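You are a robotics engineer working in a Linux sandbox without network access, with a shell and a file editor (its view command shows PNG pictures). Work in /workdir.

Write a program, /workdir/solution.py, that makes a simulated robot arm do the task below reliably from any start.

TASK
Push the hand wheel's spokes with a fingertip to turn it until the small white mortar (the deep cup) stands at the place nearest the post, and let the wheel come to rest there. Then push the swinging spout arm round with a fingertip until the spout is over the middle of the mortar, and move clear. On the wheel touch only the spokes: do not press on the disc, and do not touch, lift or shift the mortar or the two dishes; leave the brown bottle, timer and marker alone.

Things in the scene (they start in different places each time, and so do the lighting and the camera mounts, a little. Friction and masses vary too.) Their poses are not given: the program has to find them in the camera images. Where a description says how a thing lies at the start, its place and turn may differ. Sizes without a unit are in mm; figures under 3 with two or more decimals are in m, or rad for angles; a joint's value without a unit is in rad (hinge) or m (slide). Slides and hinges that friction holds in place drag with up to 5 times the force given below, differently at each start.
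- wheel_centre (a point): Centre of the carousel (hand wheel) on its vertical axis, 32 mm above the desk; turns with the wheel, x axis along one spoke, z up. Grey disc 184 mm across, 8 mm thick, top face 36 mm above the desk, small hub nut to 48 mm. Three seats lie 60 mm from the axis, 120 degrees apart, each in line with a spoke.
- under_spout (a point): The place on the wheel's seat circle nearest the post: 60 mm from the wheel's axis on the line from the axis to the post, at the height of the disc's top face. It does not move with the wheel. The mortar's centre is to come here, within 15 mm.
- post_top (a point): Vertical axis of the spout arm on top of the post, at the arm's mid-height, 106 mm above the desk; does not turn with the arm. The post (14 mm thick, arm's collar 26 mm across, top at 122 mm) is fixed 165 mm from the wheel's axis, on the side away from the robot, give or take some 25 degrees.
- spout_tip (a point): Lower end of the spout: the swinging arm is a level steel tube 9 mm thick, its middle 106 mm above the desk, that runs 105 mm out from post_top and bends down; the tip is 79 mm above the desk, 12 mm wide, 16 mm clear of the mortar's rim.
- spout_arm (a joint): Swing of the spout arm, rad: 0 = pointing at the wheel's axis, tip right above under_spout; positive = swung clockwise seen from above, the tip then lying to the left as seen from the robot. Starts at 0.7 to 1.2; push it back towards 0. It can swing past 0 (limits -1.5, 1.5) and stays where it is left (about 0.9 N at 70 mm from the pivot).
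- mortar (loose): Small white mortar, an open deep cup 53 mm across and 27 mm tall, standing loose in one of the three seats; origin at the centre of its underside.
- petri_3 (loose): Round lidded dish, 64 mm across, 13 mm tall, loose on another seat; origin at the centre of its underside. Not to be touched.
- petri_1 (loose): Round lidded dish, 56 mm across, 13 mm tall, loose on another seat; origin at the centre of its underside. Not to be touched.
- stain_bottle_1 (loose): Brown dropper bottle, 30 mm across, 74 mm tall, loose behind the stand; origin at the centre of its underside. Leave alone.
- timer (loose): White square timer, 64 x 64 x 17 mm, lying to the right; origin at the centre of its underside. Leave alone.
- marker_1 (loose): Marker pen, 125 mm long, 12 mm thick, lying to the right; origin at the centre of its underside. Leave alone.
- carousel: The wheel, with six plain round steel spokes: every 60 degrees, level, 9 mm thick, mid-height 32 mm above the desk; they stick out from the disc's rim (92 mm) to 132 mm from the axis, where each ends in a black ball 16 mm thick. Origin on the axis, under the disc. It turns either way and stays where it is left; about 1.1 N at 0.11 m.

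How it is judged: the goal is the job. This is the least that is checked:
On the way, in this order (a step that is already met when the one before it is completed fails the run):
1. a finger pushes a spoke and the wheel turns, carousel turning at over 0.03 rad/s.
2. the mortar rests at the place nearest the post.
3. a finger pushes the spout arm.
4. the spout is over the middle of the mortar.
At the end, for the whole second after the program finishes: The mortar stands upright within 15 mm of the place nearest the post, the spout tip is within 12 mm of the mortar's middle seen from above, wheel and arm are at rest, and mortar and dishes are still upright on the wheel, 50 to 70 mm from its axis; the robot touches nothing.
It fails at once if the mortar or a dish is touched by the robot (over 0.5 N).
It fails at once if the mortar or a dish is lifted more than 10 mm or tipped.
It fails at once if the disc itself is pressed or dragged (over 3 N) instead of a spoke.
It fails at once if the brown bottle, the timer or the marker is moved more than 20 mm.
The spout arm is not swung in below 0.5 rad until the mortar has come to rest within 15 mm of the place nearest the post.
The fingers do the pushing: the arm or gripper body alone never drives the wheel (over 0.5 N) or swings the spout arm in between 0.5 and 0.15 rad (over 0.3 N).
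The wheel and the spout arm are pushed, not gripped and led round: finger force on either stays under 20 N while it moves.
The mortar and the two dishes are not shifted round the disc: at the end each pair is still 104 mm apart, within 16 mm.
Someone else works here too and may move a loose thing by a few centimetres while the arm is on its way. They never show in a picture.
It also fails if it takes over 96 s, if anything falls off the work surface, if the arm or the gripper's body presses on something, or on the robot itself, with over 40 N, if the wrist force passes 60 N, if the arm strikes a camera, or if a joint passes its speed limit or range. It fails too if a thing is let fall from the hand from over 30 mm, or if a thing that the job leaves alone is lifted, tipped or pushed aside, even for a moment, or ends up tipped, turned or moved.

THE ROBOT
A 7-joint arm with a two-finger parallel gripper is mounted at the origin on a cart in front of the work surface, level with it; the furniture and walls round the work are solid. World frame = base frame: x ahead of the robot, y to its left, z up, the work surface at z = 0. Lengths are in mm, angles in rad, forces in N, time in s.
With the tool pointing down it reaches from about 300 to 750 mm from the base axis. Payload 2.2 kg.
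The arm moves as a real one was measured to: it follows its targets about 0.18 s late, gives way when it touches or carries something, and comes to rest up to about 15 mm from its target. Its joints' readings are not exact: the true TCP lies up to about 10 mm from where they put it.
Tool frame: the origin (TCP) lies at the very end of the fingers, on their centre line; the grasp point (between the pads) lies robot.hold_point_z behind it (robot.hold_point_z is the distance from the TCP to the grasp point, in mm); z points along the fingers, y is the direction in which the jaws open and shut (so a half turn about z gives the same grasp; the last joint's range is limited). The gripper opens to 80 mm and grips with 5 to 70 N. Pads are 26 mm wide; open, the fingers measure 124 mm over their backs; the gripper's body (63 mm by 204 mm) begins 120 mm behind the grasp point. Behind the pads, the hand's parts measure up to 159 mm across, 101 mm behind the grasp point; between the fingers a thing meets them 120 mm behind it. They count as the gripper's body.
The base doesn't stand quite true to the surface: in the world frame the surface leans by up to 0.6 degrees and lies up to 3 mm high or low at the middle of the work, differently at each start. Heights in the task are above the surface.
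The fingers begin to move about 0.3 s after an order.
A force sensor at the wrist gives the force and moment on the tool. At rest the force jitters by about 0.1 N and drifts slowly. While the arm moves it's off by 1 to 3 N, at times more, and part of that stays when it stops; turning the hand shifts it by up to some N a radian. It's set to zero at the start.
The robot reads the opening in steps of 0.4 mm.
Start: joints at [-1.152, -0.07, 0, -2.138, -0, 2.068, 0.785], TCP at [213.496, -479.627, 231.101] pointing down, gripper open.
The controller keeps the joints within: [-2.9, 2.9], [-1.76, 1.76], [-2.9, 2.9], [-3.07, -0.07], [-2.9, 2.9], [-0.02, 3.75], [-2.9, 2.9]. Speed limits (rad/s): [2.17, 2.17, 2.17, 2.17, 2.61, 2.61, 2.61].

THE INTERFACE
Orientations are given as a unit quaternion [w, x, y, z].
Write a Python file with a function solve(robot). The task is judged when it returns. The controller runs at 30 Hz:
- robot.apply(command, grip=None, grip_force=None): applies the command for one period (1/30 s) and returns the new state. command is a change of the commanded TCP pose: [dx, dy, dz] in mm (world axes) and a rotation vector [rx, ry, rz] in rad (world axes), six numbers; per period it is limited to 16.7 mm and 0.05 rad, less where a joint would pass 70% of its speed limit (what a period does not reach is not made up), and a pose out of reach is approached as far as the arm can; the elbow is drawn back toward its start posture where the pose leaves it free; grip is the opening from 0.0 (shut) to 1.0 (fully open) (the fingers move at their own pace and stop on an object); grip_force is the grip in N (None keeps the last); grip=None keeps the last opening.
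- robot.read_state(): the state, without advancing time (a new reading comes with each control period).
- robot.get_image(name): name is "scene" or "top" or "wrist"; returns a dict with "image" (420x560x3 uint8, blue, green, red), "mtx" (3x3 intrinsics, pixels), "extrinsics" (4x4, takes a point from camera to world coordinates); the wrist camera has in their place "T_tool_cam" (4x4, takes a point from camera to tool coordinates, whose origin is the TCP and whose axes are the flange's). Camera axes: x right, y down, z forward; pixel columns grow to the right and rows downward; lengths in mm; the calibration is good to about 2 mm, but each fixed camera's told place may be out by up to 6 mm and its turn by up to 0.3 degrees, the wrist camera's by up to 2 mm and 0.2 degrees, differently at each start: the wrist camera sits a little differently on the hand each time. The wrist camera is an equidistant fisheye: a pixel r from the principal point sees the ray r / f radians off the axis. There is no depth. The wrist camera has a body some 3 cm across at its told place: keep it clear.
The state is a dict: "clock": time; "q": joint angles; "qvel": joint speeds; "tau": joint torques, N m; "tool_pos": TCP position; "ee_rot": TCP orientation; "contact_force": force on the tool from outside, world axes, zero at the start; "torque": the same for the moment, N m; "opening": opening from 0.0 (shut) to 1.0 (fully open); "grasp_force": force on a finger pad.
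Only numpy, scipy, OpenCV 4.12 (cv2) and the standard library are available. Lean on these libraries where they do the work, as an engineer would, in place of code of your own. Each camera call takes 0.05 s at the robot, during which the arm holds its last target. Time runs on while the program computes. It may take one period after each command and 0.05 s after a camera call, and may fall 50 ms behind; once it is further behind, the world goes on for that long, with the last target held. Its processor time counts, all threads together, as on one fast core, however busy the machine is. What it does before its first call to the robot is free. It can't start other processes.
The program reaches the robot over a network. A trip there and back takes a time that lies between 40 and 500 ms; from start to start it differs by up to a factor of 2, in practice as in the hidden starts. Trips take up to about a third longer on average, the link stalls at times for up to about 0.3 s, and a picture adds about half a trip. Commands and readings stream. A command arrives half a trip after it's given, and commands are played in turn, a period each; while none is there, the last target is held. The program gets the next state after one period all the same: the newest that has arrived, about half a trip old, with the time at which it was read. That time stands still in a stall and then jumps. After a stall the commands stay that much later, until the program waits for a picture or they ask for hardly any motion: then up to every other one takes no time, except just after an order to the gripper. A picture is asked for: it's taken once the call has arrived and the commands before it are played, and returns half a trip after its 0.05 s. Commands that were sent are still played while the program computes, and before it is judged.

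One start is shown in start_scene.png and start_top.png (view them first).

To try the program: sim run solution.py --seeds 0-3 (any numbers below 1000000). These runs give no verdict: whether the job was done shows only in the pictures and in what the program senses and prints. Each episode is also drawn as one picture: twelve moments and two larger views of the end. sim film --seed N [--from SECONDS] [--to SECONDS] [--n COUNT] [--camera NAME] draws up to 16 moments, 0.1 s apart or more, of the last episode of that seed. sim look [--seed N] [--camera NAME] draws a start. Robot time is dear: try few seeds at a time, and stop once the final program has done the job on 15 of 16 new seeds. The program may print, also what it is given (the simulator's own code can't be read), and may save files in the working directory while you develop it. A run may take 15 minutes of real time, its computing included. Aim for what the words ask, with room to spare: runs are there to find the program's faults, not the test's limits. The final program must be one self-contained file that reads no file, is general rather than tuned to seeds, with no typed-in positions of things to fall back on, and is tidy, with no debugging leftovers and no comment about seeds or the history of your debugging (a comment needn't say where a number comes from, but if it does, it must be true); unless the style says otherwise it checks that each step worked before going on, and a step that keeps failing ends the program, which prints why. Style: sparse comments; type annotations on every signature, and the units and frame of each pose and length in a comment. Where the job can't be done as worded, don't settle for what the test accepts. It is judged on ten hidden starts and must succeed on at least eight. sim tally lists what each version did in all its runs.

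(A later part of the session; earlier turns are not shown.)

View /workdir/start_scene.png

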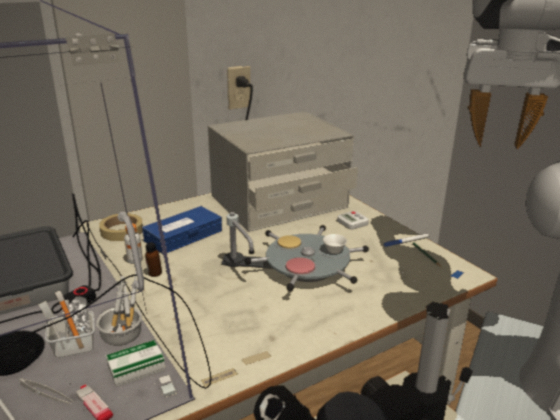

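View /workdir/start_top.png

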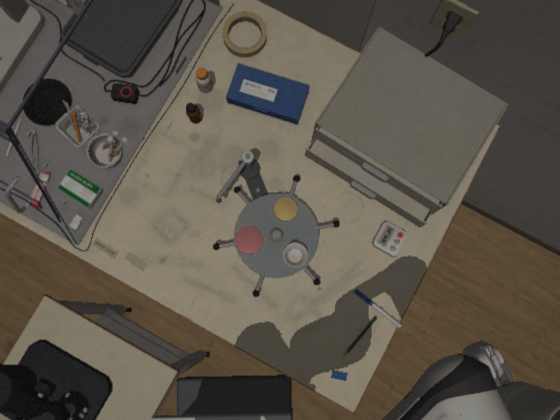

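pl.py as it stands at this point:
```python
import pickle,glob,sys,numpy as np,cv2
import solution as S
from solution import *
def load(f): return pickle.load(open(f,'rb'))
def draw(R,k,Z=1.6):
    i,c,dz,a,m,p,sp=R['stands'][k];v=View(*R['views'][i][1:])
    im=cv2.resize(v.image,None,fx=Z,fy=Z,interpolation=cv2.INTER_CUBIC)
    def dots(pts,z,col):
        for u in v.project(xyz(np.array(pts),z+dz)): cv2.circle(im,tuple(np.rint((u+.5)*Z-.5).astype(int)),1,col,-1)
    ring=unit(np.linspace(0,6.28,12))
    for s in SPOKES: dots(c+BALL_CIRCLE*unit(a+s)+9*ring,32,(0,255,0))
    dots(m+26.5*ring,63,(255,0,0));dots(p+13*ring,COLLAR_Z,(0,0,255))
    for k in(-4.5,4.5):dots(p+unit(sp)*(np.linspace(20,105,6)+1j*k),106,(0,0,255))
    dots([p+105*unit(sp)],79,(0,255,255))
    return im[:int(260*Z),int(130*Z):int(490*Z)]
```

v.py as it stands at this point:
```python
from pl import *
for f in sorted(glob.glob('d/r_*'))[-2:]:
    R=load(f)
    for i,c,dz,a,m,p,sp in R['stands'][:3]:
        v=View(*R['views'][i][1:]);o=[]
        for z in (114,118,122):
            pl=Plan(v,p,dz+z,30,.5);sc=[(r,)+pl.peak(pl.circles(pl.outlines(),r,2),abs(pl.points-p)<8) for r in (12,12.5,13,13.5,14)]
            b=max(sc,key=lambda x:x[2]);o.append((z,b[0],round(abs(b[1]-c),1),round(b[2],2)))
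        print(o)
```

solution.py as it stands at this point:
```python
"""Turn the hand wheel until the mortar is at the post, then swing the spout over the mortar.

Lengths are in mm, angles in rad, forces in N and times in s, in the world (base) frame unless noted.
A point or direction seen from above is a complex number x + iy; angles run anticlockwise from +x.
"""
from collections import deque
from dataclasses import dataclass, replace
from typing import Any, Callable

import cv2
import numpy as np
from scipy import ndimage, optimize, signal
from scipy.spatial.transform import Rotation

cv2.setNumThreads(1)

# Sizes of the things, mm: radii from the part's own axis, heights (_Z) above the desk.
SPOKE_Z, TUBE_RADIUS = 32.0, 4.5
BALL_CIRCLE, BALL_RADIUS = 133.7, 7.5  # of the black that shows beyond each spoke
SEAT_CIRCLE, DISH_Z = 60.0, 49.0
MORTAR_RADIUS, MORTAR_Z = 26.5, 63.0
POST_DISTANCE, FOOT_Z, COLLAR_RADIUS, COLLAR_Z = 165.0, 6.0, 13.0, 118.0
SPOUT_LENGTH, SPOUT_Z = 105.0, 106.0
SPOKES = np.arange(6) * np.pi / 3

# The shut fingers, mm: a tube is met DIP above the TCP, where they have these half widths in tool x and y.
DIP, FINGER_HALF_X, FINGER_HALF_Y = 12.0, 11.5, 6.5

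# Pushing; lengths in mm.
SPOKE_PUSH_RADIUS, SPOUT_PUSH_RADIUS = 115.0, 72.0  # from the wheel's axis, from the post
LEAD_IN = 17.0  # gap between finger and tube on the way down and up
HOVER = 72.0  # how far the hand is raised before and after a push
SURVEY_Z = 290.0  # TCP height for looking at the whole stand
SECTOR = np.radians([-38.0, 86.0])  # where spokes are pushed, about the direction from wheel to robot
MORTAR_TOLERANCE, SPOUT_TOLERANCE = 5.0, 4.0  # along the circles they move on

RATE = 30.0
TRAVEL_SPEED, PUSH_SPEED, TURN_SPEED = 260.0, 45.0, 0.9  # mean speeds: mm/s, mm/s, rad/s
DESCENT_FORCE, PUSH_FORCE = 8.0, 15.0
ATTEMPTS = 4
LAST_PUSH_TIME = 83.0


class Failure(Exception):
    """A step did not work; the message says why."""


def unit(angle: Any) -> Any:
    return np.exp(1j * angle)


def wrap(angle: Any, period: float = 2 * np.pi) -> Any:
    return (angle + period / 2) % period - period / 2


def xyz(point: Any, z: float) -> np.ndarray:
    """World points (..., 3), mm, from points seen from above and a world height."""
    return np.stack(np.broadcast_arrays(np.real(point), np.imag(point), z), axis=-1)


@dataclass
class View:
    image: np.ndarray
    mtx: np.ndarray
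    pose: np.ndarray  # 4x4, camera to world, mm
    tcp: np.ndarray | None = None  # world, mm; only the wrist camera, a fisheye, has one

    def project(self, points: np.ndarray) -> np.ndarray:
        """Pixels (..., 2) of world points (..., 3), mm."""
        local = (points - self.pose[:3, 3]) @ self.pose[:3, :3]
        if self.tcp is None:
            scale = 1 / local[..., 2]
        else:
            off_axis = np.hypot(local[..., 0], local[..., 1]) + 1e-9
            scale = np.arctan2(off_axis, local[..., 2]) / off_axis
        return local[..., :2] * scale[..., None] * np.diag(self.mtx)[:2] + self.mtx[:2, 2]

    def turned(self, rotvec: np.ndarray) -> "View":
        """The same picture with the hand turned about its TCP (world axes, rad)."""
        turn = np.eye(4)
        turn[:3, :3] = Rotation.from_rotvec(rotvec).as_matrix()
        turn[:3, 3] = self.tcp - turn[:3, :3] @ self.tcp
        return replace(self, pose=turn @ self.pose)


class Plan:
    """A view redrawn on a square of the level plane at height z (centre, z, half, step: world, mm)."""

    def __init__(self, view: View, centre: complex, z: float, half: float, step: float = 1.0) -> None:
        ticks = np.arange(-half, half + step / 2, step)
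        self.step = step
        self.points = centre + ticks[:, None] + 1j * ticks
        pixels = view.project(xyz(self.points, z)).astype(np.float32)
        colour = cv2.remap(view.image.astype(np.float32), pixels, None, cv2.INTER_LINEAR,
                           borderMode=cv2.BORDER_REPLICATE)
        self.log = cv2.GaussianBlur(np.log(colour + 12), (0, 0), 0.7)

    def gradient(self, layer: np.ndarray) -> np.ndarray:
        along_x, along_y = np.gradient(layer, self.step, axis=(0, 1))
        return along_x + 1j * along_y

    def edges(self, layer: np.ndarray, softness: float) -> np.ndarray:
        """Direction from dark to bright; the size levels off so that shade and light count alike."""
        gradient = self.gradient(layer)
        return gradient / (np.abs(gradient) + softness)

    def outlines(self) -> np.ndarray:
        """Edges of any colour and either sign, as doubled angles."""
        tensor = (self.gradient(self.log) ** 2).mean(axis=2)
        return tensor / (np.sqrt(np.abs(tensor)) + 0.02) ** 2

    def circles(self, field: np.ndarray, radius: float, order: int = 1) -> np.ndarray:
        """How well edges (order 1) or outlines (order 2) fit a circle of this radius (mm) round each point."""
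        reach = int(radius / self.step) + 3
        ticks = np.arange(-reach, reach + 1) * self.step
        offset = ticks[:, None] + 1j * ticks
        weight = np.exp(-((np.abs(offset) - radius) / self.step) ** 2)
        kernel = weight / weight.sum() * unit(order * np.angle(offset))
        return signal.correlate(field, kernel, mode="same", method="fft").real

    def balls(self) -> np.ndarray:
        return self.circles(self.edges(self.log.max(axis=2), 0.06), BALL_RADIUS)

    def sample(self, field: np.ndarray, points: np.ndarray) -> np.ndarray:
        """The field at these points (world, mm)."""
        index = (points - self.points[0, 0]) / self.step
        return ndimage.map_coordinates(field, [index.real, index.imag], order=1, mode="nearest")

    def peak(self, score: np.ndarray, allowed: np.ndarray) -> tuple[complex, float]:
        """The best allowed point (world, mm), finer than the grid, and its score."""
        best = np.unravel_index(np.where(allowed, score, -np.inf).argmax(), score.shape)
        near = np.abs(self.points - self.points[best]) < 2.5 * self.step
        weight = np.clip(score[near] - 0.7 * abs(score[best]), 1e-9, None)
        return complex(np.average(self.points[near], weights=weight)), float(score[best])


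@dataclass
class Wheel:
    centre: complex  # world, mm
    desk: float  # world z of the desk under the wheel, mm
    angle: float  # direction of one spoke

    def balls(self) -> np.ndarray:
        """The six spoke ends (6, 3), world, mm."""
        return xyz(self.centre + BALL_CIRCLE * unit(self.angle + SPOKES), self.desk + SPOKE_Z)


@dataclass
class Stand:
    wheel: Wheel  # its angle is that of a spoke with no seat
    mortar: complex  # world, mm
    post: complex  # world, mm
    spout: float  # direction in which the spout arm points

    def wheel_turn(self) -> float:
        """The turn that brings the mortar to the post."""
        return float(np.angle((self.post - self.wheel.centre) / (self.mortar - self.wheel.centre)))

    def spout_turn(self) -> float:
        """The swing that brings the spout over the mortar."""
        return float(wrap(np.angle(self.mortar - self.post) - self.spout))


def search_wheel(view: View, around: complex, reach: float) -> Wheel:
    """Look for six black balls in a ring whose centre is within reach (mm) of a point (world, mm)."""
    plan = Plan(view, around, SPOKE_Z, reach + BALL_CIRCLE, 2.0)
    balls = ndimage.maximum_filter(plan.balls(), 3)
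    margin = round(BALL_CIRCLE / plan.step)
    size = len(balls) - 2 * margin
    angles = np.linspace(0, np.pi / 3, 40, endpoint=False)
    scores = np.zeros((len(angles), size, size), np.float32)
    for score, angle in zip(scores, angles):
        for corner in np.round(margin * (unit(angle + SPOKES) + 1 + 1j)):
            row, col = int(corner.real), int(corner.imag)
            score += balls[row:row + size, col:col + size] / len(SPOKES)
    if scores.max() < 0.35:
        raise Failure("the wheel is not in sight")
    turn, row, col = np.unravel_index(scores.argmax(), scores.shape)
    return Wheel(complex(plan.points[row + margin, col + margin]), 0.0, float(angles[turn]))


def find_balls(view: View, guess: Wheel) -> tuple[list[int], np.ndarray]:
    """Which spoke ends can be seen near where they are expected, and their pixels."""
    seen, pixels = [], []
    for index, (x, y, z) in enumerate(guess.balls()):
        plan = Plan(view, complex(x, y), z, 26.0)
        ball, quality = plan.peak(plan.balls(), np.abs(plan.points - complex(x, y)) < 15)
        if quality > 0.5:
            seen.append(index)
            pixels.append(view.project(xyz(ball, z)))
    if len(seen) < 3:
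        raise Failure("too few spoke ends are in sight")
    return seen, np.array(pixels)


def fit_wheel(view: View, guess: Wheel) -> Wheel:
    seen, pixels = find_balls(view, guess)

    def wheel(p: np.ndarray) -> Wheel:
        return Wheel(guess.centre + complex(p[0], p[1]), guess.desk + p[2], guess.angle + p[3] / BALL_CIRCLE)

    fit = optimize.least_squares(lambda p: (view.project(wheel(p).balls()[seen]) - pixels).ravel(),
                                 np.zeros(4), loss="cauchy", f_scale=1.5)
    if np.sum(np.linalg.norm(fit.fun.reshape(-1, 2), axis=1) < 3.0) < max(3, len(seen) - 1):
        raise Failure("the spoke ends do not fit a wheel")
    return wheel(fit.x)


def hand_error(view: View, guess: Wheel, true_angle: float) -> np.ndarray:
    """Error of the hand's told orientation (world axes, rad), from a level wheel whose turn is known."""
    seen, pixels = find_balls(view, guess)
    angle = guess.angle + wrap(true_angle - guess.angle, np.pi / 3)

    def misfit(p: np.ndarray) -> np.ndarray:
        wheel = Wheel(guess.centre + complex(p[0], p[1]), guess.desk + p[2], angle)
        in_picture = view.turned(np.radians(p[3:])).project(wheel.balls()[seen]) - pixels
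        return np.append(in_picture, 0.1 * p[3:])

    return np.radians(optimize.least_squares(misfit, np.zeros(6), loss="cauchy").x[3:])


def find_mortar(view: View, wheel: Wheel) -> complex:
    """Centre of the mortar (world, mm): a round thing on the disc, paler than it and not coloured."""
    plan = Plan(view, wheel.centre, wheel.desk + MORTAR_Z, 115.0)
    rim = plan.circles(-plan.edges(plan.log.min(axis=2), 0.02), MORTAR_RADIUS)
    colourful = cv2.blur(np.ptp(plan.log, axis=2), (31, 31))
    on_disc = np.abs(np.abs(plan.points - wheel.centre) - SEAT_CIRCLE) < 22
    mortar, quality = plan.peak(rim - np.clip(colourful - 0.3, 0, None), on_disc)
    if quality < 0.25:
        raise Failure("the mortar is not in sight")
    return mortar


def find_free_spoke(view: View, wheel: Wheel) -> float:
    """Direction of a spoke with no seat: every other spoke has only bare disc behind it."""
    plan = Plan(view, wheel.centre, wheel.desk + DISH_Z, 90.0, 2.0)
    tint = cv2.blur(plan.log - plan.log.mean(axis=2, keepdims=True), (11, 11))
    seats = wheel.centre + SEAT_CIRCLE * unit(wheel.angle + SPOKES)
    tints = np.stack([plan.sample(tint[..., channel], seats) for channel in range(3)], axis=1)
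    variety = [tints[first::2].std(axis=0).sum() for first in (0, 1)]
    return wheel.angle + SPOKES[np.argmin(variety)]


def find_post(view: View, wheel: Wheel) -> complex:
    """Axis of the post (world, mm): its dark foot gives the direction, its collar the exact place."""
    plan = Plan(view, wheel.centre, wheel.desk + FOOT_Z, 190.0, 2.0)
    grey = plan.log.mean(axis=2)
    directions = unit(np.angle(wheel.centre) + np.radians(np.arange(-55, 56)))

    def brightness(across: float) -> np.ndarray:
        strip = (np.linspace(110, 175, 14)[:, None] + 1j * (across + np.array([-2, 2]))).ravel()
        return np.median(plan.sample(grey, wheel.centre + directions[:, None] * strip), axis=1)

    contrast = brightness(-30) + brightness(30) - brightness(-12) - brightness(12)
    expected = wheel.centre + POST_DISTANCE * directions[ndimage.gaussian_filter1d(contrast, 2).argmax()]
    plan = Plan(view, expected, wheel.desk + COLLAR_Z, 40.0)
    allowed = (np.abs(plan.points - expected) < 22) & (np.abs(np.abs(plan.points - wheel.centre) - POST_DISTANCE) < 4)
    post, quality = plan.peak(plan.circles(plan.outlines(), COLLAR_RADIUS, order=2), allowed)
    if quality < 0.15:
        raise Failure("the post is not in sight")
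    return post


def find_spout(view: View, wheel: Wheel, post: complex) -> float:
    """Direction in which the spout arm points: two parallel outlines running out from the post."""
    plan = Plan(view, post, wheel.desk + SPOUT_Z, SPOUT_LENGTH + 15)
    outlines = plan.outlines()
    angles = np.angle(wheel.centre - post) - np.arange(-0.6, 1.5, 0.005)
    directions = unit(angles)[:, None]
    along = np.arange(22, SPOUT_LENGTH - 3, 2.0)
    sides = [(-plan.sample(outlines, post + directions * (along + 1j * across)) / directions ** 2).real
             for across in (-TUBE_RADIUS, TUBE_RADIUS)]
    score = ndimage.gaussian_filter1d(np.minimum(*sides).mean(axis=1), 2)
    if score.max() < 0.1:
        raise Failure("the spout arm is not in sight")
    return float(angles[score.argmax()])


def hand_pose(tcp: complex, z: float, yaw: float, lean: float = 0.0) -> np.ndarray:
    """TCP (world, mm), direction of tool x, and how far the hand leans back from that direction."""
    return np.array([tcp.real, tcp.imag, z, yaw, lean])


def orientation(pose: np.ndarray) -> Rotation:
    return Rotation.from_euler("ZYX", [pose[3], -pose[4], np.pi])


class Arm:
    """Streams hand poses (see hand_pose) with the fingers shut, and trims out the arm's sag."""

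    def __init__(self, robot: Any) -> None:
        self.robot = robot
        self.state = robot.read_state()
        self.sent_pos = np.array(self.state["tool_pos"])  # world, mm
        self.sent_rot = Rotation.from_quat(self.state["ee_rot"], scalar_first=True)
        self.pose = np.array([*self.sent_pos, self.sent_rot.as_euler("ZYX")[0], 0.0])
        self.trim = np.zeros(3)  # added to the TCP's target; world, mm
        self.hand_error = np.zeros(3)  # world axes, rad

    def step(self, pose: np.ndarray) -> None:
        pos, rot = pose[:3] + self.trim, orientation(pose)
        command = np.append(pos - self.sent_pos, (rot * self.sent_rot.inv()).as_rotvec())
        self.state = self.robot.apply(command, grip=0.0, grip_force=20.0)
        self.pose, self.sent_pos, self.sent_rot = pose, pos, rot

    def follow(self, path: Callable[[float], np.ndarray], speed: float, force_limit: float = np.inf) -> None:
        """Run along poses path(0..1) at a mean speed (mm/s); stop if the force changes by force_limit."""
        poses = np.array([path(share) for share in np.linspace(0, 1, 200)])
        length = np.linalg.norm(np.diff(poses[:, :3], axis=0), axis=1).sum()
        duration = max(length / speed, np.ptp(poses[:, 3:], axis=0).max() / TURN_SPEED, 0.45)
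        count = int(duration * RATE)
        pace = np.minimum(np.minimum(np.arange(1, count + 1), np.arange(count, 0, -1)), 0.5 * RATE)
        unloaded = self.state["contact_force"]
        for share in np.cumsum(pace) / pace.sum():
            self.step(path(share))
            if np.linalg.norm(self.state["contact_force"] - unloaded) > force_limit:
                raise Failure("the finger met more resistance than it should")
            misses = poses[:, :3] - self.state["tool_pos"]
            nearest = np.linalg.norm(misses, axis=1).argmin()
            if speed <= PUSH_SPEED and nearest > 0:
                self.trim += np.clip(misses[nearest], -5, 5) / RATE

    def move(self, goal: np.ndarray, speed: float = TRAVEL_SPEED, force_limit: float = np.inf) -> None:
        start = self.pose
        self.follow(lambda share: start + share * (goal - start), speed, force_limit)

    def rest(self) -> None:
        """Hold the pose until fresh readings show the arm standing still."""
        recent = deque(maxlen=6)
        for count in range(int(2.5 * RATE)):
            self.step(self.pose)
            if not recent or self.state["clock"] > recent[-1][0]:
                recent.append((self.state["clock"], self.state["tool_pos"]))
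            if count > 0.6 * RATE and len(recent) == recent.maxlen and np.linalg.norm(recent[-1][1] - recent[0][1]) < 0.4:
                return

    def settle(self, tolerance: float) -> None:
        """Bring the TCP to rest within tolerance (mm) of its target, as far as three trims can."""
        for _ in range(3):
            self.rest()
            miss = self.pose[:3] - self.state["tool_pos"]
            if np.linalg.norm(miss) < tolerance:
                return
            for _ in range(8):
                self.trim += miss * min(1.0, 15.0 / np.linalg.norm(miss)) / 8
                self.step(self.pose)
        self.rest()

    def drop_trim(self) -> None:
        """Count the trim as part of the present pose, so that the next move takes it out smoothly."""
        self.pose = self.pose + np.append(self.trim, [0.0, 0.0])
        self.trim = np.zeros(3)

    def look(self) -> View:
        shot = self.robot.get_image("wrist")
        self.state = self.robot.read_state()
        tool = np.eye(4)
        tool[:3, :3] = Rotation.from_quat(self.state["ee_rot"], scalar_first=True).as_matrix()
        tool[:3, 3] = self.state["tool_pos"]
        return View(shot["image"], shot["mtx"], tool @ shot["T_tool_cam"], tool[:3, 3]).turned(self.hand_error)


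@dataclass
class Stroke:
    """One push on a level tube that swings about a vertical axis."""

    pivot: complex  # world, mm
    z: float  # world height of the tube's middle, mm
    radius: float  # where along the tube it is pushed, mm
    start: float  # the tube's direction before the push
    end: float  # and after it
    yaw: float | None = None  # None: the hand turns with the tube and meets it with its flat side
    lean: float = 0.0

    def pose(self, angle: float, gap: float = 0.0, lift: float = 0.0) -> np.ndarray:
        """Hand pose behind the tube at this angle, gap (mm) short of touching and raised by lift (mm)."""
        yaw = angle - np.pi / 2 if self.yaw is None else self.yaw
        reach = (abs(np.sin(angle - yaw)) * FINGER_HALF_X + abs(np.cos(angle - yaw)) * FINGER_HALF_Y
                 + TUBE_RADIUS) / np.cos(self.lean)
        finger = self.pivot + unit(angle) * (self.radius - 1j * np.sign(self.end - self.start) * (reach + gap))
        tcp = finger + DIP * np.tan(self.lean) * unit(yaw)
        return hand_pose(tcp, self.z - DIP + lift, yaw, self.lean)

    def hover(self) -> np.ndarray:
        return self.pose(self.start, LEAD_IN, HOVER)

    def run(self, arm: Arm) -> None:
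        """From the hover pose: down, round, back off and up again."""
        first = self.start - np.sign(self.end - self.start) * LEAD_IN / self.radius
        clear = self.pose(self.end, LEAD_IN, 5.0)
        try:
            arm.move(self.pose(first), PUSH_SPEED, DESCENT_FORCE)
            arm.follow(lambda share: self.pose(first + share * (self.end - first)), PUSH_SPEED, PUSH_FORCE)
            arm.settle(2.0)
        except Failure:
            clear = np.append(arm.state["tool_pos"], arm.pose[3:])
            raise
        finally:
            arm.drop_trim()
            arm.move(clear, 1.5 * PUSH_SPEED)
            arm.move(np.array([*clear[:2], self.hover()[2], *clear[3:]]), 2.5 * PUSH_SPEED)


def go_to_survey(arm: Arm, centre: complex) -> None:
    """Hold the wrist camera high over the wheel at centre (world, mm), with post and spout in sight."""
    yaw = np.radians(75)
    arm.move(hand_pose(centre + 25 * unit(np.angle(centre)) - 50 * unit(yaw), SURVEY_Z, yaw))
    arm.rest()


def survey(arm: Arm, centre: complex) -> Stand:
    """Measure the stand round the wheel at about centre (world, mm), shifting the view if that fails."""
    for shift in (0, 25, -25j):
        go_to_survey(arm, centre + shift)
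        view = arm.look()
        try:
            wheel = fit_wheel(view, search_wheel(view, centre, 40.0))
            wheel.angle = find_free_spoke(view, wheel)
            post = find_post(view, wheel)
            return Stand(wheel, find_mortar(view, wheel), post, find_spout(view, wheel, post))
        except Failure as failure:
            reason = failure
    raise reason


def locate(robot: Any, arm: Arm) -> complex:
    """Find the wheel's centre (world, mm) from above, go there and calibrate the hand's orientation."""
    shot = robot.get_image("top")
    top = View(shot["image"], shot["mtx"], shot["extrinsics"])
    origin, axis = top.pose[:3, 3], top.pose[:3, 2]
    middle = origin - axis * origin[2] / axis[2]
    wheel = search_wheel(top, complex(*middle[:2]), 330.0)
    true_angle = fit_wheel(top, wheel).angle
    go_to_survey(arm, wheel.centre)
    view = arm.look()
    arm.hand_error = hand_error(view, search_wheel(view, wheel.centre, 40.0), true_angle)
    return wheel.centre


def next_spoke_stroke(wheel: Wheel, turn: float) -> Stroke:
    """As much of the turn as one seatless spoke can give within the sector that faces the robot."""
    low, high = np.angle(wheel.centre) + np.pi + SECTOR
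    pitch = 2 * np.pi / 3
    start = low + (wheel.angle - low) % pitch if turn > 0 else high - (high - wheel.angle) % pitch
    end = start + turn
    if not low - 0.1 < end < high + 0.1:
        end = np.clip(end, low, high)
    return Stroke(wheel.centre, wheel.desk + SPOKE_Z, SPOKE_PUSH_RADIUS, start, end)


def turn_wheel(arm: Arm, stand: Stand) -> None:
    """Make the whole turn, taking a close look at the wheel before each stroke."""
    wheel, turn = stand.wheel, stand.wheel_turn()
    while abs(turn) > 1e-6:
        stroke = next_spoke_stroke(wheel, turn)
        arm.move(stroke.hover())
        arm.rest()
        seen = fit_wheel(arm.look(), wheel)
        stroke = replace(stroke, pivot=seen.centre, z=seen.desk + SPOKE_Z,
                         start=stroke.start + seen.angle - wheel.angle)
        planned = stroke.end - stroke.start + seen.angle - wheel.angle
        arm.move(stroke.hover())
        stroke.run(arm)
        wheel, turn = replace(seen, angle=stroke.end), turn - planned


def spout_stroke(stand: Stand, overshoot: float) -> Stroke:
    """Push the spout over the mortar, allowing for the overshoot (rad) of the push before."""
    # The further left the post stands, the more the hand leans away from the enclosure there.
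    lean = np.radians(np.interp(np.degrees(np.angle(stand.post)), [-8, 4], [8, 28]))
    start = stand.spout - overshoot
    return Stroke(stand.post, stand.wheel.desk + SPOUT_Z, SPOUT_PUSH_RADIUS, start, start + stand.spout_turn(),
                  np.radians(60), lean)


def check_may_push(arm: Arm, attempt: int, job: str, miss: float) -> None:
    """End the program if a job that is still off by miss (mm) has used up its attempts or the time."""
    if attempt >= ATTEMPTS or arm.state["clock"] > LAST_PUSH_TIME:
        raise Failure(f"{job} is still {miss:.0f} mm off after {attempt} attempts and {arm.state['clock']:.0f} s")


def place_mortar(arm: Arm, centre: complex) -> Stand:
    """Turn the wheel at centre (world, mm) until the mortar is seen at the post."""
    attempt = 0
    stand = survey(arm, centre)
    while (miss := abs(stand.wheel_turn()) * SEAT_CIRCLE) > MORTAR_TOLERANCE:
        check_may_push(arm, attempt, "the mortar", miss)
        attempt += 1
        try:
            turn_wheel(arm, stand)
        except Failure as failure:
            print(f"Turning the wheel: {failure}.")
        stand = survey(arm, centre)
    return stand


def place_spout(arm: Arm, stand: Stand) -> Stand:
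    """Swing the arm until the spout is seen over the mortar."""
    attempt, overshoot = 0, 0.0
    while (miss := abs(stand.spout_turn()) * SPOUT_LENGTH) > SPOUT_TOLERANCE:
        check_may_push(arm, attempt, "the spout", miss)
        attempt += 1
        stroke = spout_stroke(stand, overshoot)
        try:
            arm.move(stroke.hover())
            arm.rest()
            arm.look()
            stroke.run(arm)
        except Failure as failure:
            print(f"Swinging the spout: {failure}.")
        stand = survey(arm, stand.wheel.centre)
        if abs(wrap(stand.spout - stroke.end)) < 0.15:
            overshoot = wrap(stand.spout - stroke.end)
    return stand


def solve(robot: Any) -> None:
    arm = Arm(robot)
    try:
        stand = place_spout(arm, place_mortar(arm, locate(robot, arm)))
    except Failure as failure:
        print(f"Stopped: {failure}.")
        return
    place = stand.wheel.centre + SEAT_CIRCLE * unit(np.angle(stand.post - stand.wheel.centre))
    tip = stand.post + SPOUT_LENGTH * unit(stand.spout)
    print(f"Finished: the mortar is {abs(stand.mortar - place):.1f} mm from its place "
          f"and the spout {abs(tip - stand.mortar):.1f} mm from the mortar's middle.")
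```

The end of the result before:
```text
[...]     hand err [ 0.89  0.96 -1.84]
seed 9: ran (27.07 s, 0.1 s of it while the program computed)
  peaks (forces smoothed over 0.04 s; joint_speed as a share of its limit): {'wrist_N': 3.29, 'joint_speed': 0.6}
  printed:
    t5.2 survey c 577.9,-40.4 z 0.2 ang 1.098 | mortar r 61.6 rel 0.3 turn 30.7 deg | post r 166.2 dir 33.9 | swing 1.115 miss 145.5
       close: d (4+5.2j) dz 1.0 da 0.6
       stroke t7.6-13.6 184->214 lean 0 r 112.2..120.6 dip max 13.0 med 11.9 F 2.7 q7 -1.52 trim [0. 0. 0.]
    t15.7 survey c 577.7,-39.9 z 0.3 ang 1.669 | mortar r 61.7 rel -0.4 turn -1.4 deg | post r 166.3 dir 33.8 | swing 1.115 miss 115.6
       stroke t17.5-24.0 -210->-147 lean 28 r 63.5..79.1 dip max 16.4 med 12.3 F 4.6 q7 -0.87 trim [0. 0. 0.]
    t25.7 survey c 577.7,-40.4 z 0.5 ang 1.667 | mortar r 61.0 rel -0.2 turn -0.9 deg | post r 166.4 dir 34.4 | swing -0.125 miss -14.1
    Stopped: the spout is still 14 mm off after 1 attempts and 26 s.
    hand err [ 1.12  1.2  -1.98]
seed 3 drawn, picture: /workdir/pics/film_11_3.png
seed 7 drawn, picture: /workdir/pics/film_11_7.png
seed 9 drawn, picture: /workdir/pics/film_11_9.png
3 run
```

```bash
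cd /workdir; cat > v.py <<'E'
from pl import *
ims=[]
for f in sorted(glob.glob('d/r_*'))[-3:]:
    R=load(f);i,c,dz,a,m,p,sp=R['stands'][1];v=View(*R['views'][i+1][1:])
    pl=Plan(v,p,dz+118,40);q,s=pl.peak(pl.circles(pl.outlines(),12.5,2),abs(pl.points-p)<20)
    print('collar shift',np.round(q-p,1),round(s,2),'along push at end',np.round((q-p)/(1j*unit(np.angle(m-p))),1))
    try:
        w=fit_wheel(v,Wheel(c,dz,a));print(find_balls(v,Wheel(c,dz,a))[0],np.round(w.centre-c,1),w.desk-dz,w.angle-a)
    except Failure as e: print(e)
    im=v.image.copy()
    for u in v.project(np.vstack([Wheel(c,dz,a).balls(),xyz(p,dz+118),xyz(p+105*unit(sp),dz+106)])): cv2.circle(im,tuple(np.rint(u).astype(int)),2,(0,0,255),-1)
    ims.append(im)
    L=np.array(R['log']);n0,n1,pv,z=R['ev'][-1]
    for l in L[n0:n1:8]:
        a=complex(l[1],l[2])-pv;b=complex(l[6],l[7])-pv
        print('%.2f cmd r%.1f a%.1f z%.1f | r%.1f a%.1f z%.1f'%(l[0],abs(a),np.angle(a,1)%360,l[3]-z,abs(b),np.angle(b,1)%360,l[8]-z),(l[9:12]-L[n0,9:12]).round(1),l[12:15].round(1))
cv2.imwrite('a.png',np.hstack(ims))
E
python3 v.py
```

View /workdir/a.png

```text
collar shift (-14.9+1.6j) 0.06 along push at end (2.9-14.6j)
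[0, 1, 2, 3] (0.5-0.3j) 1.0992893811912594 0.0006423720464312499
17.46 cmd r81.0 a67.4 z59.9 | r76.1 a68.6 z57.8 [0. 0. 0.] [0. 0. 0.]
17.73 cmd r80.5 a67.4 z53.6 | r76.1 a68.6 z57.8 [ 0.1 -0.   0.1] [ 0.9  1.  -0.1]
17.99 cmd r79.3 a67.3 z38.8 | r76.5 a69.1 z55.3 [ 0.4 -0.1  0.3] [ 1.8  1.9 -0.2]
18.26 cmd r77.9 a67.3 z21.9 | r76.6 a69.7 z42.1 [ 0.8  0.5 -0.3] [ 2.9  2.5 -0.3]
18.52 cmd r76.5 a67.3 z4.9 | r77.0 a67.5 z24.5 [1.3 0.2 0.6] [ 3.6  2.8 -0.3]
18.79 cmd r75.4 a67.3 z-8.0 | r77.1 a65.7 z8.0 [-0.   0.1  0.2] [ 3.4  3.  -0.3]
19.06 cmd r75.1 a67.3 z-12.0 | r76.7 a65.3 z-5.8 [ 0.3 -0.2  0.1] [ 2.7  3.1 -0.3]
19.32 cmd r75.2 a71.2 z-12.0 | r76.6 a65.5 z-10.3 [-0.1 -0.3  0.2] [ 2.7  3.1 -0.3]
19.59 cmd r75.4 a80.4 z-12.0 | r77.3 a66.5 z-13.0 [ 0.4 -0.3  0.5] [ 2.7  3.1 -0.3]
19.86 cmd r75.5 a91.4 z-12.0 | r77.2 a72.2 z-16.8 [ 0.7 -0.3 -0. ] [2.6 2.8 0.4]
20.12 cmd r75.4 a102.9 z-12.0 | r75.5 a79.8 z-14.3 [ 1.5 -0.4 -0.6] [2.5 2.5 1.4]
20.39 cmd r75.1 a114.8 z-12.0 | r72.6 a90.6 z-12.4 [ 1.2 -0.5 -0.3] [2.5 2.8 1.8]
20.65 cmd r74.6 a127.1 z-12.0 | r69.8 a102.4 z-11.9 [1.7 0.  0. ] [2.4 3.9 1.8]
20.93 cmd r74.2 a139.3 z-12.0 | r68.4 a115.9 z-11.7 [2.7 0.5 1. ] [1.8 5.2 1.7]
21.19 cmd r74.1 a146.3 z-12.0 | r68.3 a128.9 z-11.9 [2.1 1.1 0.3] [0.8 6.6 1.7]
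21.46 cmd r74.1 a147.7 z-12.0 | r70.0 a136.5 z-11.9 [1.3 1.4 0.7] [0.  7.4 1.7]
21.73 cmd r74.1 a147.7 z-12.0 | r72.1 a138.9 z-11.9 [1.2 0.9 0.7] [0.  7.4 1.7]
21.99 cmd r74.1 a147.7 z-12.0 | r72.4 a139.1 z-11.9 [1.2 0.9 0.4] [0.  7.4 1.7]
22.26 cmd r74.1 a147.7 z-12.0 | r72.4 a139.2 z-12.0 [1.2 1.3 0.7] [-6.9  0.5  1.6]
22.52 cmd r74.1 a147.7 z-12.0 | r73.0 a144.7 z-12.2 [1.4 0.6 0.9] [-7.9 -0.5  1.6]
22.79 cmd r74.1 a147.7 z-12.0 | r74.4 a147.8 z-12.1 [1.  1.2 0.4] [-7.9 -0.5  1.6]
23.06 cmd r80.3 a149.2 z-10.0 | r74.7 a147.9 z-12.1 [1.  1.1 0.4] [0. 0. 0.]
23.32 cmd r80.0 a136.8 z-7.2 | r74.9 a147.4 z-12.0 [ 0.5 -0.4  0.1] [0. 0. 0.]
23.59 cmd r80.1 a135.9 z10.4 | r79.3 a140.7 z-11.8 [ 0.   0.1 -0.6] [0. 0. 0.]
23.85 cmd r80.1 a135.9 z55.0 | r78.3 a137.3 z-0.6 [ 0.3  1.2 -1.9] [0. 0. 0.]
collar shift (17.7+10.6j) 0.18 along push at end (0.7+20.6j)
too few spoke ends are in sight
17.56 cmd r83.1 a120.0 z59.9 | r81.8 a119.3 z56.4 [0. 0. 0.] [0. 0. 0.]
17.82 cmd r82.6 a119.7 z53.6 | r81.8 a119.3 z56.4 [-0.1  0.1 -0. ] [-0.3  0.1  0. ]
18.09 cmd r81.6 a119.2 z38.8 | r81.7 a119.5 z55.4 [ 0.   0.1 -0. ] [-0.6  0.3 -0. ]
18.36 cmd r80.3 a118.5 z21.9 | r80.8 a120.6 z43.6 [-0.4  0.4  0.7] [-0.6  0.6 -0. ]
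18.62 cmd r79.1 a117.8 z4.9 | r80.3 a119.9 z25.0 [-0.2 -0.  -0.1] [-0.3  1.   0. ]
18.89 cmd r78.1 a117.3 z-8.0 | r79.9 a119.1 z7.7 [0.4 1.2 0.2] [0.1 1.2 0. ]
19.16 cmd r77.8 a117.2 z-12.0 | r79.0 a119.0 z-6.4 [-1.  -0.5 -0.2] [0.6 1.3 0.1]
19.43 cmd r77.3 a121.5 z-12.0 | r78.6 a119.0 z-11.3 [ 0.1  0.4 -0.1] [ 0.8  1.  -0.6]
19.69 cmd r76.0 a132.0 z-12.0 | r76.6 a119.8 z-11.5 [0.2 0.5 0.2] [ 0.8  0.9 -0.8]
19.96 cmd r75.1 a142.5 z-12.0 | r72.3 a126.1 z-16.4 [0.2 2.1 1.8] [ 0.4  1.4 -0.4]
20.23 cmd r74.1 a153.6 z-12.0 | r71.7 a131.6 z-13.2 [2.1 2.7 0.8] [-0.4  2.2  0.4]
20.49 cmd r72.8 a165.3 z-12.0 | r68.3 a142.6 z-11.5 [2.4 2.9 1.1] [-1.5  3.1  0.5]
20.76 cmd r71.4 a177.7 z-12.0 | r65.0 a154.9 z-10.7 [1.  2.7 2.1] [-2.8  4.1  0.3]
21.02 cmd r70.0 a189.7 z-12.0 | r63.7 a167.7 z-10.8 [1.1 2.3 1.7] [-4.2  4.7 -0.1]
21.29 cmd r69.4 a195.5 z-12.0 | r64.1 a179.9 z-11.5 [-0.2  2.7  1.3] [-5.5  4.7 -0.4]
21.56 cmd r69.4 a195.8 z-12.0 | r65.8 a186.7 z-12.2 [-0.5  2.   1.3] [-6.   4.6 -0.4]
21.82 cmd r69.4 a195.8 z-12.0 | r66.1 a187.5 z-12.3 [-0.1  2.3  1.6] [-6.   4.6 -0.4]
22.09 cmd r69.4 a195.8 z-12.0 | r66.1 a187.5 z-12.3 [-0.2  2.4  1.5] [-6.3  2.  -0.3]
22.36 cmd r69.4 a195.8 z-12.0 | r66.5 a188.7 z-12.4 [-0.2  2.6  1.7] [-7.2 -5.7 -0.1]
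22.62 cmd r69.4 a195.8 z-12.0 | r69.6 a195.5 z-13.1 [-0.6  1.6  1.4] [-7.2 -5.7 -0.1]
22.89 cmd r69.4 a195.8 z-12.0 | r70.2 a196.4 z-13.2 [-0.3  1.9  1.4] [-7.2 -5.7 -0.1]
23.16 cmd r76.6 a192.1 z-9.9 | r70.2 a196.4 z-13.1 [-0.4  1.6  1.3] [0. 0. 0.]
23.43 cmd r76.2 a183.5 z-6.2 | r69.7 a194.7 z-12.6 [-0.3 -0.3 -0.1] [0. 0. 0.]
23.69 cmd r76.2 a183.5 z30.2 | r69.0 a186.2 z-9.6 [ 0.2  1.1 -0.7] [0. 0. 0.]
23.96 cmd r76.2 a183.5 z60.0 | r66.7 a183.0 z18.9 [ 0.4 -0.3 -1.7] [0. 0. 0.]
collar shift (8.6+16.7j) 0.2 along push at end (-17.4+7.3j)
too few spoke ends are in sight
22.35 cmd r85.6 a100.6 z59.9 | r84.1 a103.7 z55.3 [0. 0. 0.] [0. 0. 0.]
22.62 cmd r85.1 a100.4 z53.6 | r84.1 a103.7 z55.3 [-0.  -0.1  0. ] [1.2 0.6 0. ]
22.88 cmd r83.8 a100.0 z38.8 | r84.5 a103.7 z55.4 [-0.1  0.2  0.2] [2.4 1.1 0. ]
23.15 cmd r82.4 a99.5 z21.9 | r83.9 a103.2 z47.3 [-0.5  0.8  0.4] [3.7 1.5 0.1]
23.42 cmd r81.0 a99.0 z4.9 | r82.6 a102.2 z28.8 [ 0.2  0.  -0.4] [4.7 1.9 0.1]
23.68 cmd r80.0 a98.6 z-8.0 | r81.3 a101.4 z11.3 [-0.1 -0.6  0.6] [5.6 2.1 0.1]
23.95 cmd r79.6 a98.6 z-12.0 | r80.1 a101.1 z-4.2 [-0.1 -0.1 -0.6] [6.4 2.3 0.2]
24.22 cmd r79.3 a103.0 z-12.0 | r79.4 a101.0 z-12.2 [ 0.  -0.2  0.3] [ 6.4  2.3 -0.6]
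24.48 cmd r78.2 a114.0 z-12.0 | r79.6 a100.6 z-12.2 [-0.3  0.   0.2] [ 6.4  2.2 -0.5]
24.74 cmd r76.6 a127.3 z-12.0 | r78.5 a101.6 z-13.4 [-0.   0.1  0.5] [ 6.4  2.3 -0.5]
25.02 cmd r75.4 a139.5 z-12.0 | r74.1 a109.4 z-16.6 [1.6 1.1 0. ] [6.2 2.9 0.6]
25.28 cmd r74.4 a150.3 z-12.0 | r69.6 a120.4 z-13.6 [1.7 1.6 0.8] [5.4 4.2 1.4]
25.55 cmd r73.9 a155.0 z-12.0 | r66.8 a130.5 z-11.0 [2.1 2.  1. ] [4.1 5.5 1.5]
25.82 cmd r73.9 a155.1 z-12.0 | r65.5 a138.1 z-9.7 [1.5 2.4 1.1] [3.7 5.9 1.4]
26.08 cmd r73.9 a155.1 z-12.0 | r66.5 a140.2 z-9.3 [1.7 2.2 1.5] [3.7 5.9 1.4]
26.35 cmd r73.9 a155.1 z-12.0 | r66.6 a140.4 z-9.3 [1.6 2.2 1.5] [-0.8  2.6  0.7]
26.62 cmd r73.9 a155.1 z-12.0 | r67.0 a141.0 z-9.4 [2.2 2.5 2.8] [-8.3 -2.8 -0.7]
26.88 cmd r73.9 a155.1 z-12.0 | r69.8 a148.8 z-10.1 [1.7 1.8 2.8] [-8.3 -2.8 -0.7]
27.15 cmd r73.9 a155.1 z-12.0 | r72.4 a151.7 z-10.6 [1.3 1.7 2.2] [-8.3 -2.8 -0.7]
27.42 cmd r73.9 a155.1 z-12.0 | r72.7 a151.8 z-10.7 [1.4 2.  2.2] [-9.4 -4.  -1.2]
27.68 cmd r73.9 a155.1 z-12.0 | r72.8 a151.8 z-10.7 [1.4 1.9 2.3] [-11.3  -6.   -2. ]
27.94 cmd r73.9 a155.1 z-12.0 | r74.0 a153.4 z-11.4 [1.3 1.6 1.9] [-11.3  -6.   -2. ]
28.22 cmd r73.9 a155.1 z-12.0 | r74.6 a154.1 z-11.7 [1.1 2.  2.5] [-11.3  -6.   -2. ]
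28.48 cmd r80.7 a151.7 z-10.0 | r74.7 a154.1 z-11.7 [1.1 1.9 2.5] [0. 0. 0.]
28.75 cmd r81.4 a143.8 z-4.5 | r75.2 a153.5 z-11.5 [ 0.2 -0.4  0.8] [0. 0. 0.]
29.02 cmd r81.4 a143.8 z36.8 | r82.4 a147.3 z-11.4 [-0.3 -0.1 -0.2] [0. 0. 0.]
```

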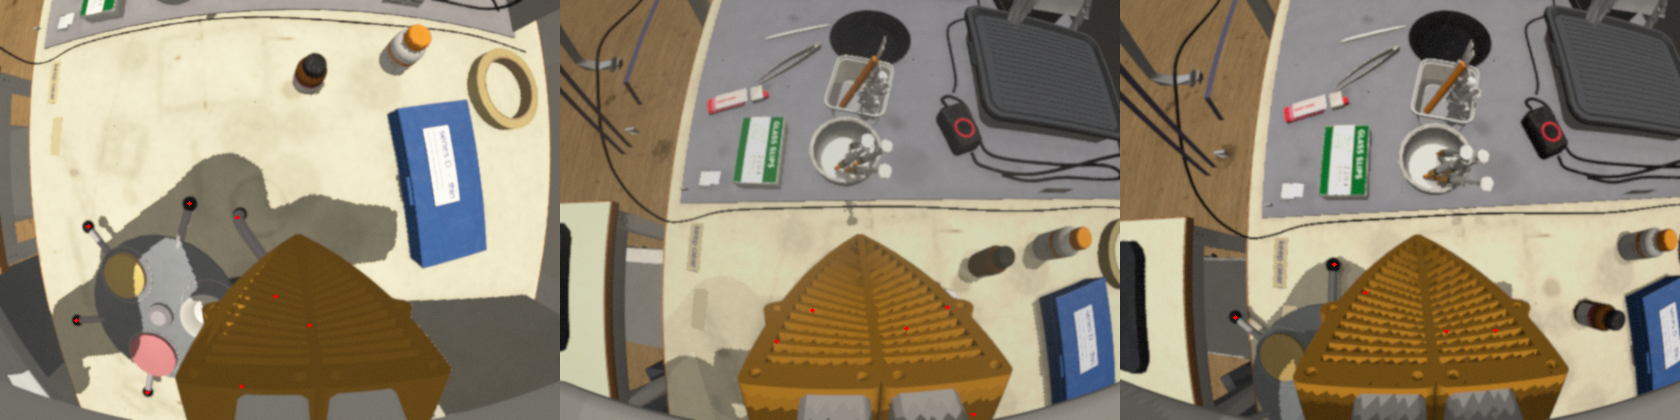

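```bash
cd /workdir; python3 - <<'E'
s=open('/workdir/solution.py').read()
def rep(a,b):
    global s
    assert s.count(a)==1,a
    s=s.replace(a,b)
rep('''# The shut fingers, mm: a tube is met DIP above the TCP, where they have these half widths in tool x and y.
DIP, FINGER_HALF_X, FINGER_HALF_Y = 12.0, 11.5, 6.5
''','''# The shut fingers form a chisel: half widths at the TCP in tool x and y (mm), and the growth of the latter per mm.
FINGER_HALF_X, FINGER_HALF_Y, FINGER_TAPER = 13.0, 2.5, 0.42
''')
rep('''LEAD_IN = 17.0''','''DIP = 12.0  # depth of the TCP below a tube's middle
LEAD_IN = 17.0''')
rep("165.0, 6.0, 13.0, 118.0","165.0, 6.0, 12.5, 119.0")
rep('''        reach = (abs(np.sin(angle - yaw)) * FINGER_HALF_X + abs(np.cos(angle - yaw)) * FINGER_HALF_Y
                 + TUBE_RADIUS) / np.cos(self.lean)
        finger = self.pivot + unit(angle) * (self.radius - 1j * np.sign(self.end - self.start) * (reach + gap))
        tcp = finger + DIP * np.tan(self.lean) * unit(yaw)
        return hand_pose(tcp, self.z - DIP + lift, yaw, self.lean)
''','''        forward = 1j * unit(angle) * np.sign(self.end - self.start)
        in_hand = forward / unit(yaw)
        edge_height = DIP / np.cos(self.lean) - np.sign(in_hand.real) * FINGER_HALF_X * np.tan(self.lean)
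        reach = (abs(in_hand.real) * (FINGER_HALF_X + TUBE_RADIUS * abs(in_hand.real)) / np.cos(self.lean)
                 + abs(in_hand.imag) * (FINGER_HALF_Y + FINGER_TAPER * edge_height + TUBE_RADIUS * abs(in_hand.imag)))
        finger = self.pivot + self.radius * unit(angle) - (reach + gap) * forward
        return hand_pose(finger + DIP * np.tan(self.lean) * unit(yaw), self.z - DIP + lift, yaw, self.lean)
''')
rep('''        reach = (abs(in_hand.real) * (FINGER_HALF_X + TUBE_RADIUS * abs(in_hand.real)) / np.cos(self.lean)
                 + abs(in_hand.imag) * (FINGER_HALF_Y + FINGER_TAPER * edge_height + TUBE_RADIUS * abs(in_hand.imag)))
''','''        reach = (abs(in_hand.real) * FINGER_HALF_X / np.cos(self.lean)
                 + abs(in_hand.imag) * (FINGER_HALF_Y + FINGER_TAPER * edge_height) + TUBE_RADIUS / np.cos(self.lean))
''')
a=s.index("def turn_wheel");b=s.index("def solve")
s=s[:a]+'''def turn_wheel(arm: Arm, stand: Stand) -> None:
    """Make the whole turn, taking a close look at the wheel before each stroke."""
    wheel, turn = stand.wheel, stand.wheel_turn()
    while abs(turn) > 1e-6:
        plan = next_spoke_stroke(wheel, turn)
        arm.move(plan.hover())
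        arm.rest()
        seen = fit_wheel(arm.look(), wheel)
        slip = seen.angle - wheel.angle
        stroke = replace(plan, pivot=seen.centre, z=seen.desk + SPOKE_Z, start=plan.start + slip)
        arm.move(stroke.hover())
        stroke.run(arm)
        wheel, turn = replace(seen, angle=plan.end), turn - (plan.end - plan.start)


def spout_stroke(stand: Stand, overshoot: float | None) -> Stroke:
    """A push that allows for the overshoot (rad) of the one before, or stops short if that is not known yet."""
    # The further left the post stands, the more the hand leans away from the enclosure there.
    lean = np.radians(np.interp(np.degrees(np.angle(stand.post)), [-8, 4], [8, 28]))
    start, turn = stand.spout - (overshoot or 0.0), stand.spout_turn()
    if overshoot is None:
        turn -= np.clip(turn / 2, -STOP_SHORT, STOP_SHORT)
    return Stroke(stand.post, stand.wheel.desk + SPOUT_Z, SPOUT_PUSH_RADIUS, start, start + turn, SPOUT_YAW, lean)


def check_may_push(arm: Arm, attempts: int, thing: str, miss: float) -> None:
    """End the program if a thing that is still off by miss (mm) has used up its attempts or the time."""
    if attempts >= ATTEMPTS or arm.state["clock"] > LAST_PUSH_TIME:
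        raise Failure(f"{thing} is still {miss:.0f} mm off after {attempts} attempts and {arm.state['clock']:.0f} s")


def place_mortar(arm: Arm, stand: Stand) -> Stand:
    """Turn the wheel until the mortar is seen at the post."""
    attempts = 0
    while (miss := abs(stand.wheel_turn()) * SEAT_CIRCLE) > MORTAR_TOLERANCE:
        check_may_push(arm, attempts, "the mortar", miss)
        attempts += 1
        try:
            turn_wheel(arm, stand)
        except Failure as failure:
            print(f"Turning the wheel: {failure}.")
        stand = survey(arm, stand.wheel.centre)
    return stand


def place_spout(arm: Arm, stand: Stand) -> Stand:
    """Swing the arm until the spout is seen over the mortar."""
    attempts, overshoot = 0, None
    while (miss := abs(stand.spout_turn()) * SPOUT_LENGTH) > SPOUT_TOLERANCE:
        check_may_push(arm, attempts, "the spout", miss)
        attempts += 1
        stroke = spout_stroke(stand, overshoot)
        try:
            arm.move(stroke.hover())
            arm.rest()
            stroke.run(arm)
        except Failure as failure:
            print(f"Swinging the spout: {failure}.")
        stand = survey(arm, stand.wheel.centre)
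        if abs(wrap(stand.spout - stroke.end)) < 0.25:
            overshoot = wrap(stand.spout - stroke.end)
        if abs(stand.wheel_turn()) * SEAT_CIRCLE > 2 * MORTAR_TOLERANCE:
            stand = place_mortar(arm, stand)
    return stand


'''+s[b:]
rep("place_mortar(arm, locate(robot, arm))","place_mortar(arm, survey(arm, locate(robot, arm)))")
rep('''MORTAR_TOLERANCE, SPOUT_TOLERANCE =''','''SURVEY_YAW, SPOUT_YAW = np.radians([75.0, 60.0])  # direction of tool x; the hand's long side runs past the enclosure
STOP_SHORT = 0.2  # rad, left for the second push on the spout arm
MORTAR_TOLERANCE, SPOUT_TOLERANCE =''')
rep('''    yaw = np.radians(75)
    arm.move(hand_pose(centre + 25 * unit(np.angle(centre)) - 50 * unit(yaw), SURVEY_Z, yaw))''','''    arm.move(hand_pose(centre + 25 * unit(np.angle(centre)) - 55 * unit(SURVEY_YAW), SURVEY_Z, SURVEY_YAW))''')
open('/workdir/solution.py','w').write(s)
E
cat solution.py hook.py > dev.py; sim run dev.py --seeds 2,4,9,11
for i in $(seq 14 37); do sim look --seed $i --camera top; done | tail -1
```

```text
seed 2: ran (53.04 s)
  peaks (forces smoothed over 0.04 s; joint_speed as a share of its limit): {'wrist_N': 3.92, 'joint_speed': 0.57}
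  printed:
    t5.6 survey c 541.7,-66.6 z 0.0 ang 1.266 | mortar r 61.0 rel -0.7 turn -148.5 deg | post r 165.3 dir -16.6 | swing 0.980 miss 87.6
       close: d (2.9+3.6j) dz 2.5 da 0.5
       stroke t8.2-16.3 193->135 lean 0 r 113.3..121.1 dip max 18.6 med 11.2 F 2.8 q7 -1.40 trim [0. 0. 0.]
       close: d (-0.6+1j) dz 2.8 da 1.5
       stroke t20.4-29.1 257->164 lean 0 r 110.5..123.3 dip max 19.6 med 12.1 F 2.9 q7 -2.55 trim [0. 0. 0.]
    t31.5 survey c 541.5,-67.1 z 1.0 ang 0.775 | mortar r 60.1 rel 1.3 turn -2.3 deg | post r 164.7 dir -16.6 | swing 0.985 miss 101.0
       stroke t33.2-40.3 107->151 lean 8 r 66.3..80.6 dip max 16.5 med 11.5 F 4.7 q7 -0.47 trim [0. 0. 0.]
    t42.3 survey c 541.1,-66.8 z 0.1 ang 0.776 | mortar r 60.3 rel 1.1 turn -2.2 deg | post r 165.9 dir -16.6 | swing 0.195 miss 18.2
       stroke t43.9-49.8 151->161 lean 8 r 69.1..80.8 dip max 17.2 med 10.7 F 4.2 q7 -0.49 trim [0. 0. 0.]
    t51.6 survey c 541.5,-66.6 z 0.8 ang 0.777 | mortar r 60.1 rel 0.8 turn -2.0 deg | post r 165.4 dir -16.7 | swing -0.015 miss -3.7
    Finished: the mortar is 2.1 mm from its place and the spout 3.7 mm from the mortar's middle.
    hand err [ 1.49  1.01 -1.79]
seed 4: ran (58.49 s, 0.12 s of it while the program computed)
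  peaks (forces smoothed over 0.04 s; joint_speed as a share of its limit): {'wrist_N': 3.22, 'joint_speed': 0.56}
  printed:
    t5.4 survey c 582.6,19.1 z 2.8 ang 1.294 | mortar r 60.4 rel -0.5 turn -156.7 deg | post r 165.1 dir -23.0 | swing 1.065 miss 100.5
       close: d (1.6+2.8j) dz 1.9 da 0.5
       stroke t7.8-15.6 195->144 lean 0 r 112.3..120.6 dip max 17.3 med 11.1 F 4.1 q7 -1.24 trim [0. 0. 0.]
       close: d (-1.5-0.5j) dz 1.8 da 1.1
       stroke t19.2-28.6 265->157 lean 0 r 110.9..123.6 dip max 18.6 med 11.8 F 6.7 q7 -2.53 trim [0. 0. 0.]
    t30.7 survey c 582.4,19.3 z 2.3 ang 0.665 | mortar r 61.5 rel 0.6 turn -1.6 deg | post r 165.5 dir -23.0 | swing 1.060 miss 109.5
       stroke t33.6-39.6 96->145 lean 15 r 66.5..81.9 dip max 15.0 med 11.9 F 2.6 q7 -0.47 trim [0. 0. 0.]
    t41.3 survey c 582.3,19.1 z 2.4 ang 0.664 | mortar r 61.3 rel 0.5 turn -1.6 deg | post r 165.7 dir -23.1 | swing 0.220 miss 21.4
       stroke t42.8-47.7 145->156 lean 15 r 67.9..82.7 dip max 17.2 med 11.5 F 2.6 q7 -0.50 trim [0. 0. 0.]
    t49.4 survey c 582.6,19.2 z 2.9 ang 0.666 | mortar r 61.2 rel 0.4 turn -1.6 deg | post r 165.2 dir -23.0 | swing -0.040 miss -5.9
       stroke t50.8-55.5 156->153 lean 15 r 70.8..74.2 dip max 11.9 med 9.9 F 2.0 q7 -0.59 trim [0. 0. 0.]
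    t57.1 survey c 582.1,19.1 z 2.7 ang 0.663 | mortar r 61.7 rel 0.8 turn -1.7 deg | post r 165.8 dir -22.9 | swing 0.025 miss 0.8
    Finished: the mortar is 2.5 mm from its place and the spout 1.1 mm from the mortar's middle.
    hand err [ 1.53  1.01 -2.22]
seed 9: ran (34.59 s, 0.05 s of it while the program computed)
  peaks (forces smoothed over 0.04 s; joint_speed as a share of its limit): {'wrist_N': 3.16, 'joint_speed': 0.59}
  printed:
    t5.3 survey c 578.5,-38.4 z 0.9 ang 1.100 | mortar r 61.5 rel -0.1 turn 31.1 deg | post r 165.3 dir 34.0 | swing 1.115 miss 146.0
       close: d (3.7+4j) dz 0.9 da 0.6
       stroke t7.6-13.6 184->214 lean 0 r 112.5..120.9 dip max 13.0 med 12.0 F 2.4 q7 -1.52 trim [0. 0. 0.]
    t15.7 survey c 578.2,-38.2 z 0.9 ang 1.661 | mortar r 61.8 rel -1.0 turn -0.4 deg | post r 165.1 dir 33.9 | swing 1.120 miss 117.2
       stroke t17.3-23.4 -210->-158 lean 28 r 64.6..80.4 dip max 17.5 med 11.5 F 4.8 q7 -0.85 trim [0. 0. 0.]
    t25.1 survey c 578.2,-38.4 z 0.6 ang 1.659 | mortar r 61.5 rel -0.6 turn -0.6 deg | post r 165.5 dir 33.9 | swing 0.195 miss 19.8
       stroke t26.6-31.6 -158->-147 lean 28 r 69.5..77.4 dip max 11.6 med 10.9 F 3.0 q7 -0.86 trim [0. 0. 0.]
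    t33.2 survey c 578.2,-38.4 z 0.9 ang 1.660 | mortar r 61.1 rel -0.8 turn -0.4 deg | post r 165.4 dir 34.0 | swing 0.000 miss -0.4
    Finished: the mortar is 1.2 mm from its place and the spout 0.9 mm from the mortar's middle.
    hand err [ 1.51  1.05 -1.88]
seed 11: ran (45.33 s, 0.1 s of it while the program computed)
  peaks (forces smoothed over 0.04 s; joint_speed as a share of its limit): {'wrist_N': 2.58, 'joint_speed': 0.56}
  printed:
    t5.2 survey c 467.3,-99.1 z -3.2 ang 1.151 | mortar r 58.6 rel 0.2 turn 85.7 deg | post r 164.7 dir -28.2 | swing 0.960 miss 137.5
       close: d (4.3+4.6j) dz 3.4 da 0.7
       stroke t7.8-15.3 187->254 lean 0 r 113.0..119.4 dip max 13.5 med 12.2 F 4.3 q7 -2.50 trim [0. 0. 0.]
       close: d (-0.9-0.4j) dz -2.0 da 2.0
       stroke t19.0-24.3 136->152 lean 0 r 114.2..119.7 dip max 18.5 med 12.8 F 2.7 q7 -0.34 trim [0. 0. 0.]
    t26.3 survey c 467.4,-100.2 z -3.0 ang 0.584 | mortar r 60.3 rel 1.3 turn -2.8 deg | post r 164.5 dir -28.1 | swing 1.005 miss 102.5
       stroke t28.2-34.1 94->139 lean 8 r 68.8..81.3 dip max 16.6 med 11.6 F 3.4 q7 -0.61 trim [0. 0. 0.]
    t35.8 survey c 467.1,-99.7 z -3.7 ang 0.584 | mortar r 60.1 rel 1.0 turn -2.7 deg | post r 165.3 dir -28.2 | swing 0.195 miss 17.7
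       stroke t37.3-42.2 139->148 lean 8 r 72.0..80.8 dip max 16.1 med 11.6 F 3.3 q7 -0.63 trim [0. 0. 0.]
    t44.0 survey c 467.9,-99.5 z -2.8 ang 0.589 | mortar r 59.6 rel 0.3 turn -2.4 deg | post r 164.4 dir -28.3 | swing 0.005 miss -2.0
    Finished: the mortar is 2.5 mm from its place and the spout 2.0 mm from the mortar's middle.
    hand err [ 1.43  0.8  -1.75]
seed 2 drawn, picture: /workdir/pics/film_15_2.png
seed 4 drawn, picture: /workdir/pics/film_15_4.png
seed 9 drawn, picture: /workdir/pics/film_15_9.png
seed 11 drawn, picture: /workdir/pics/film_15_11.png
4 run
picture: /workdir/pics/look_38.png
```

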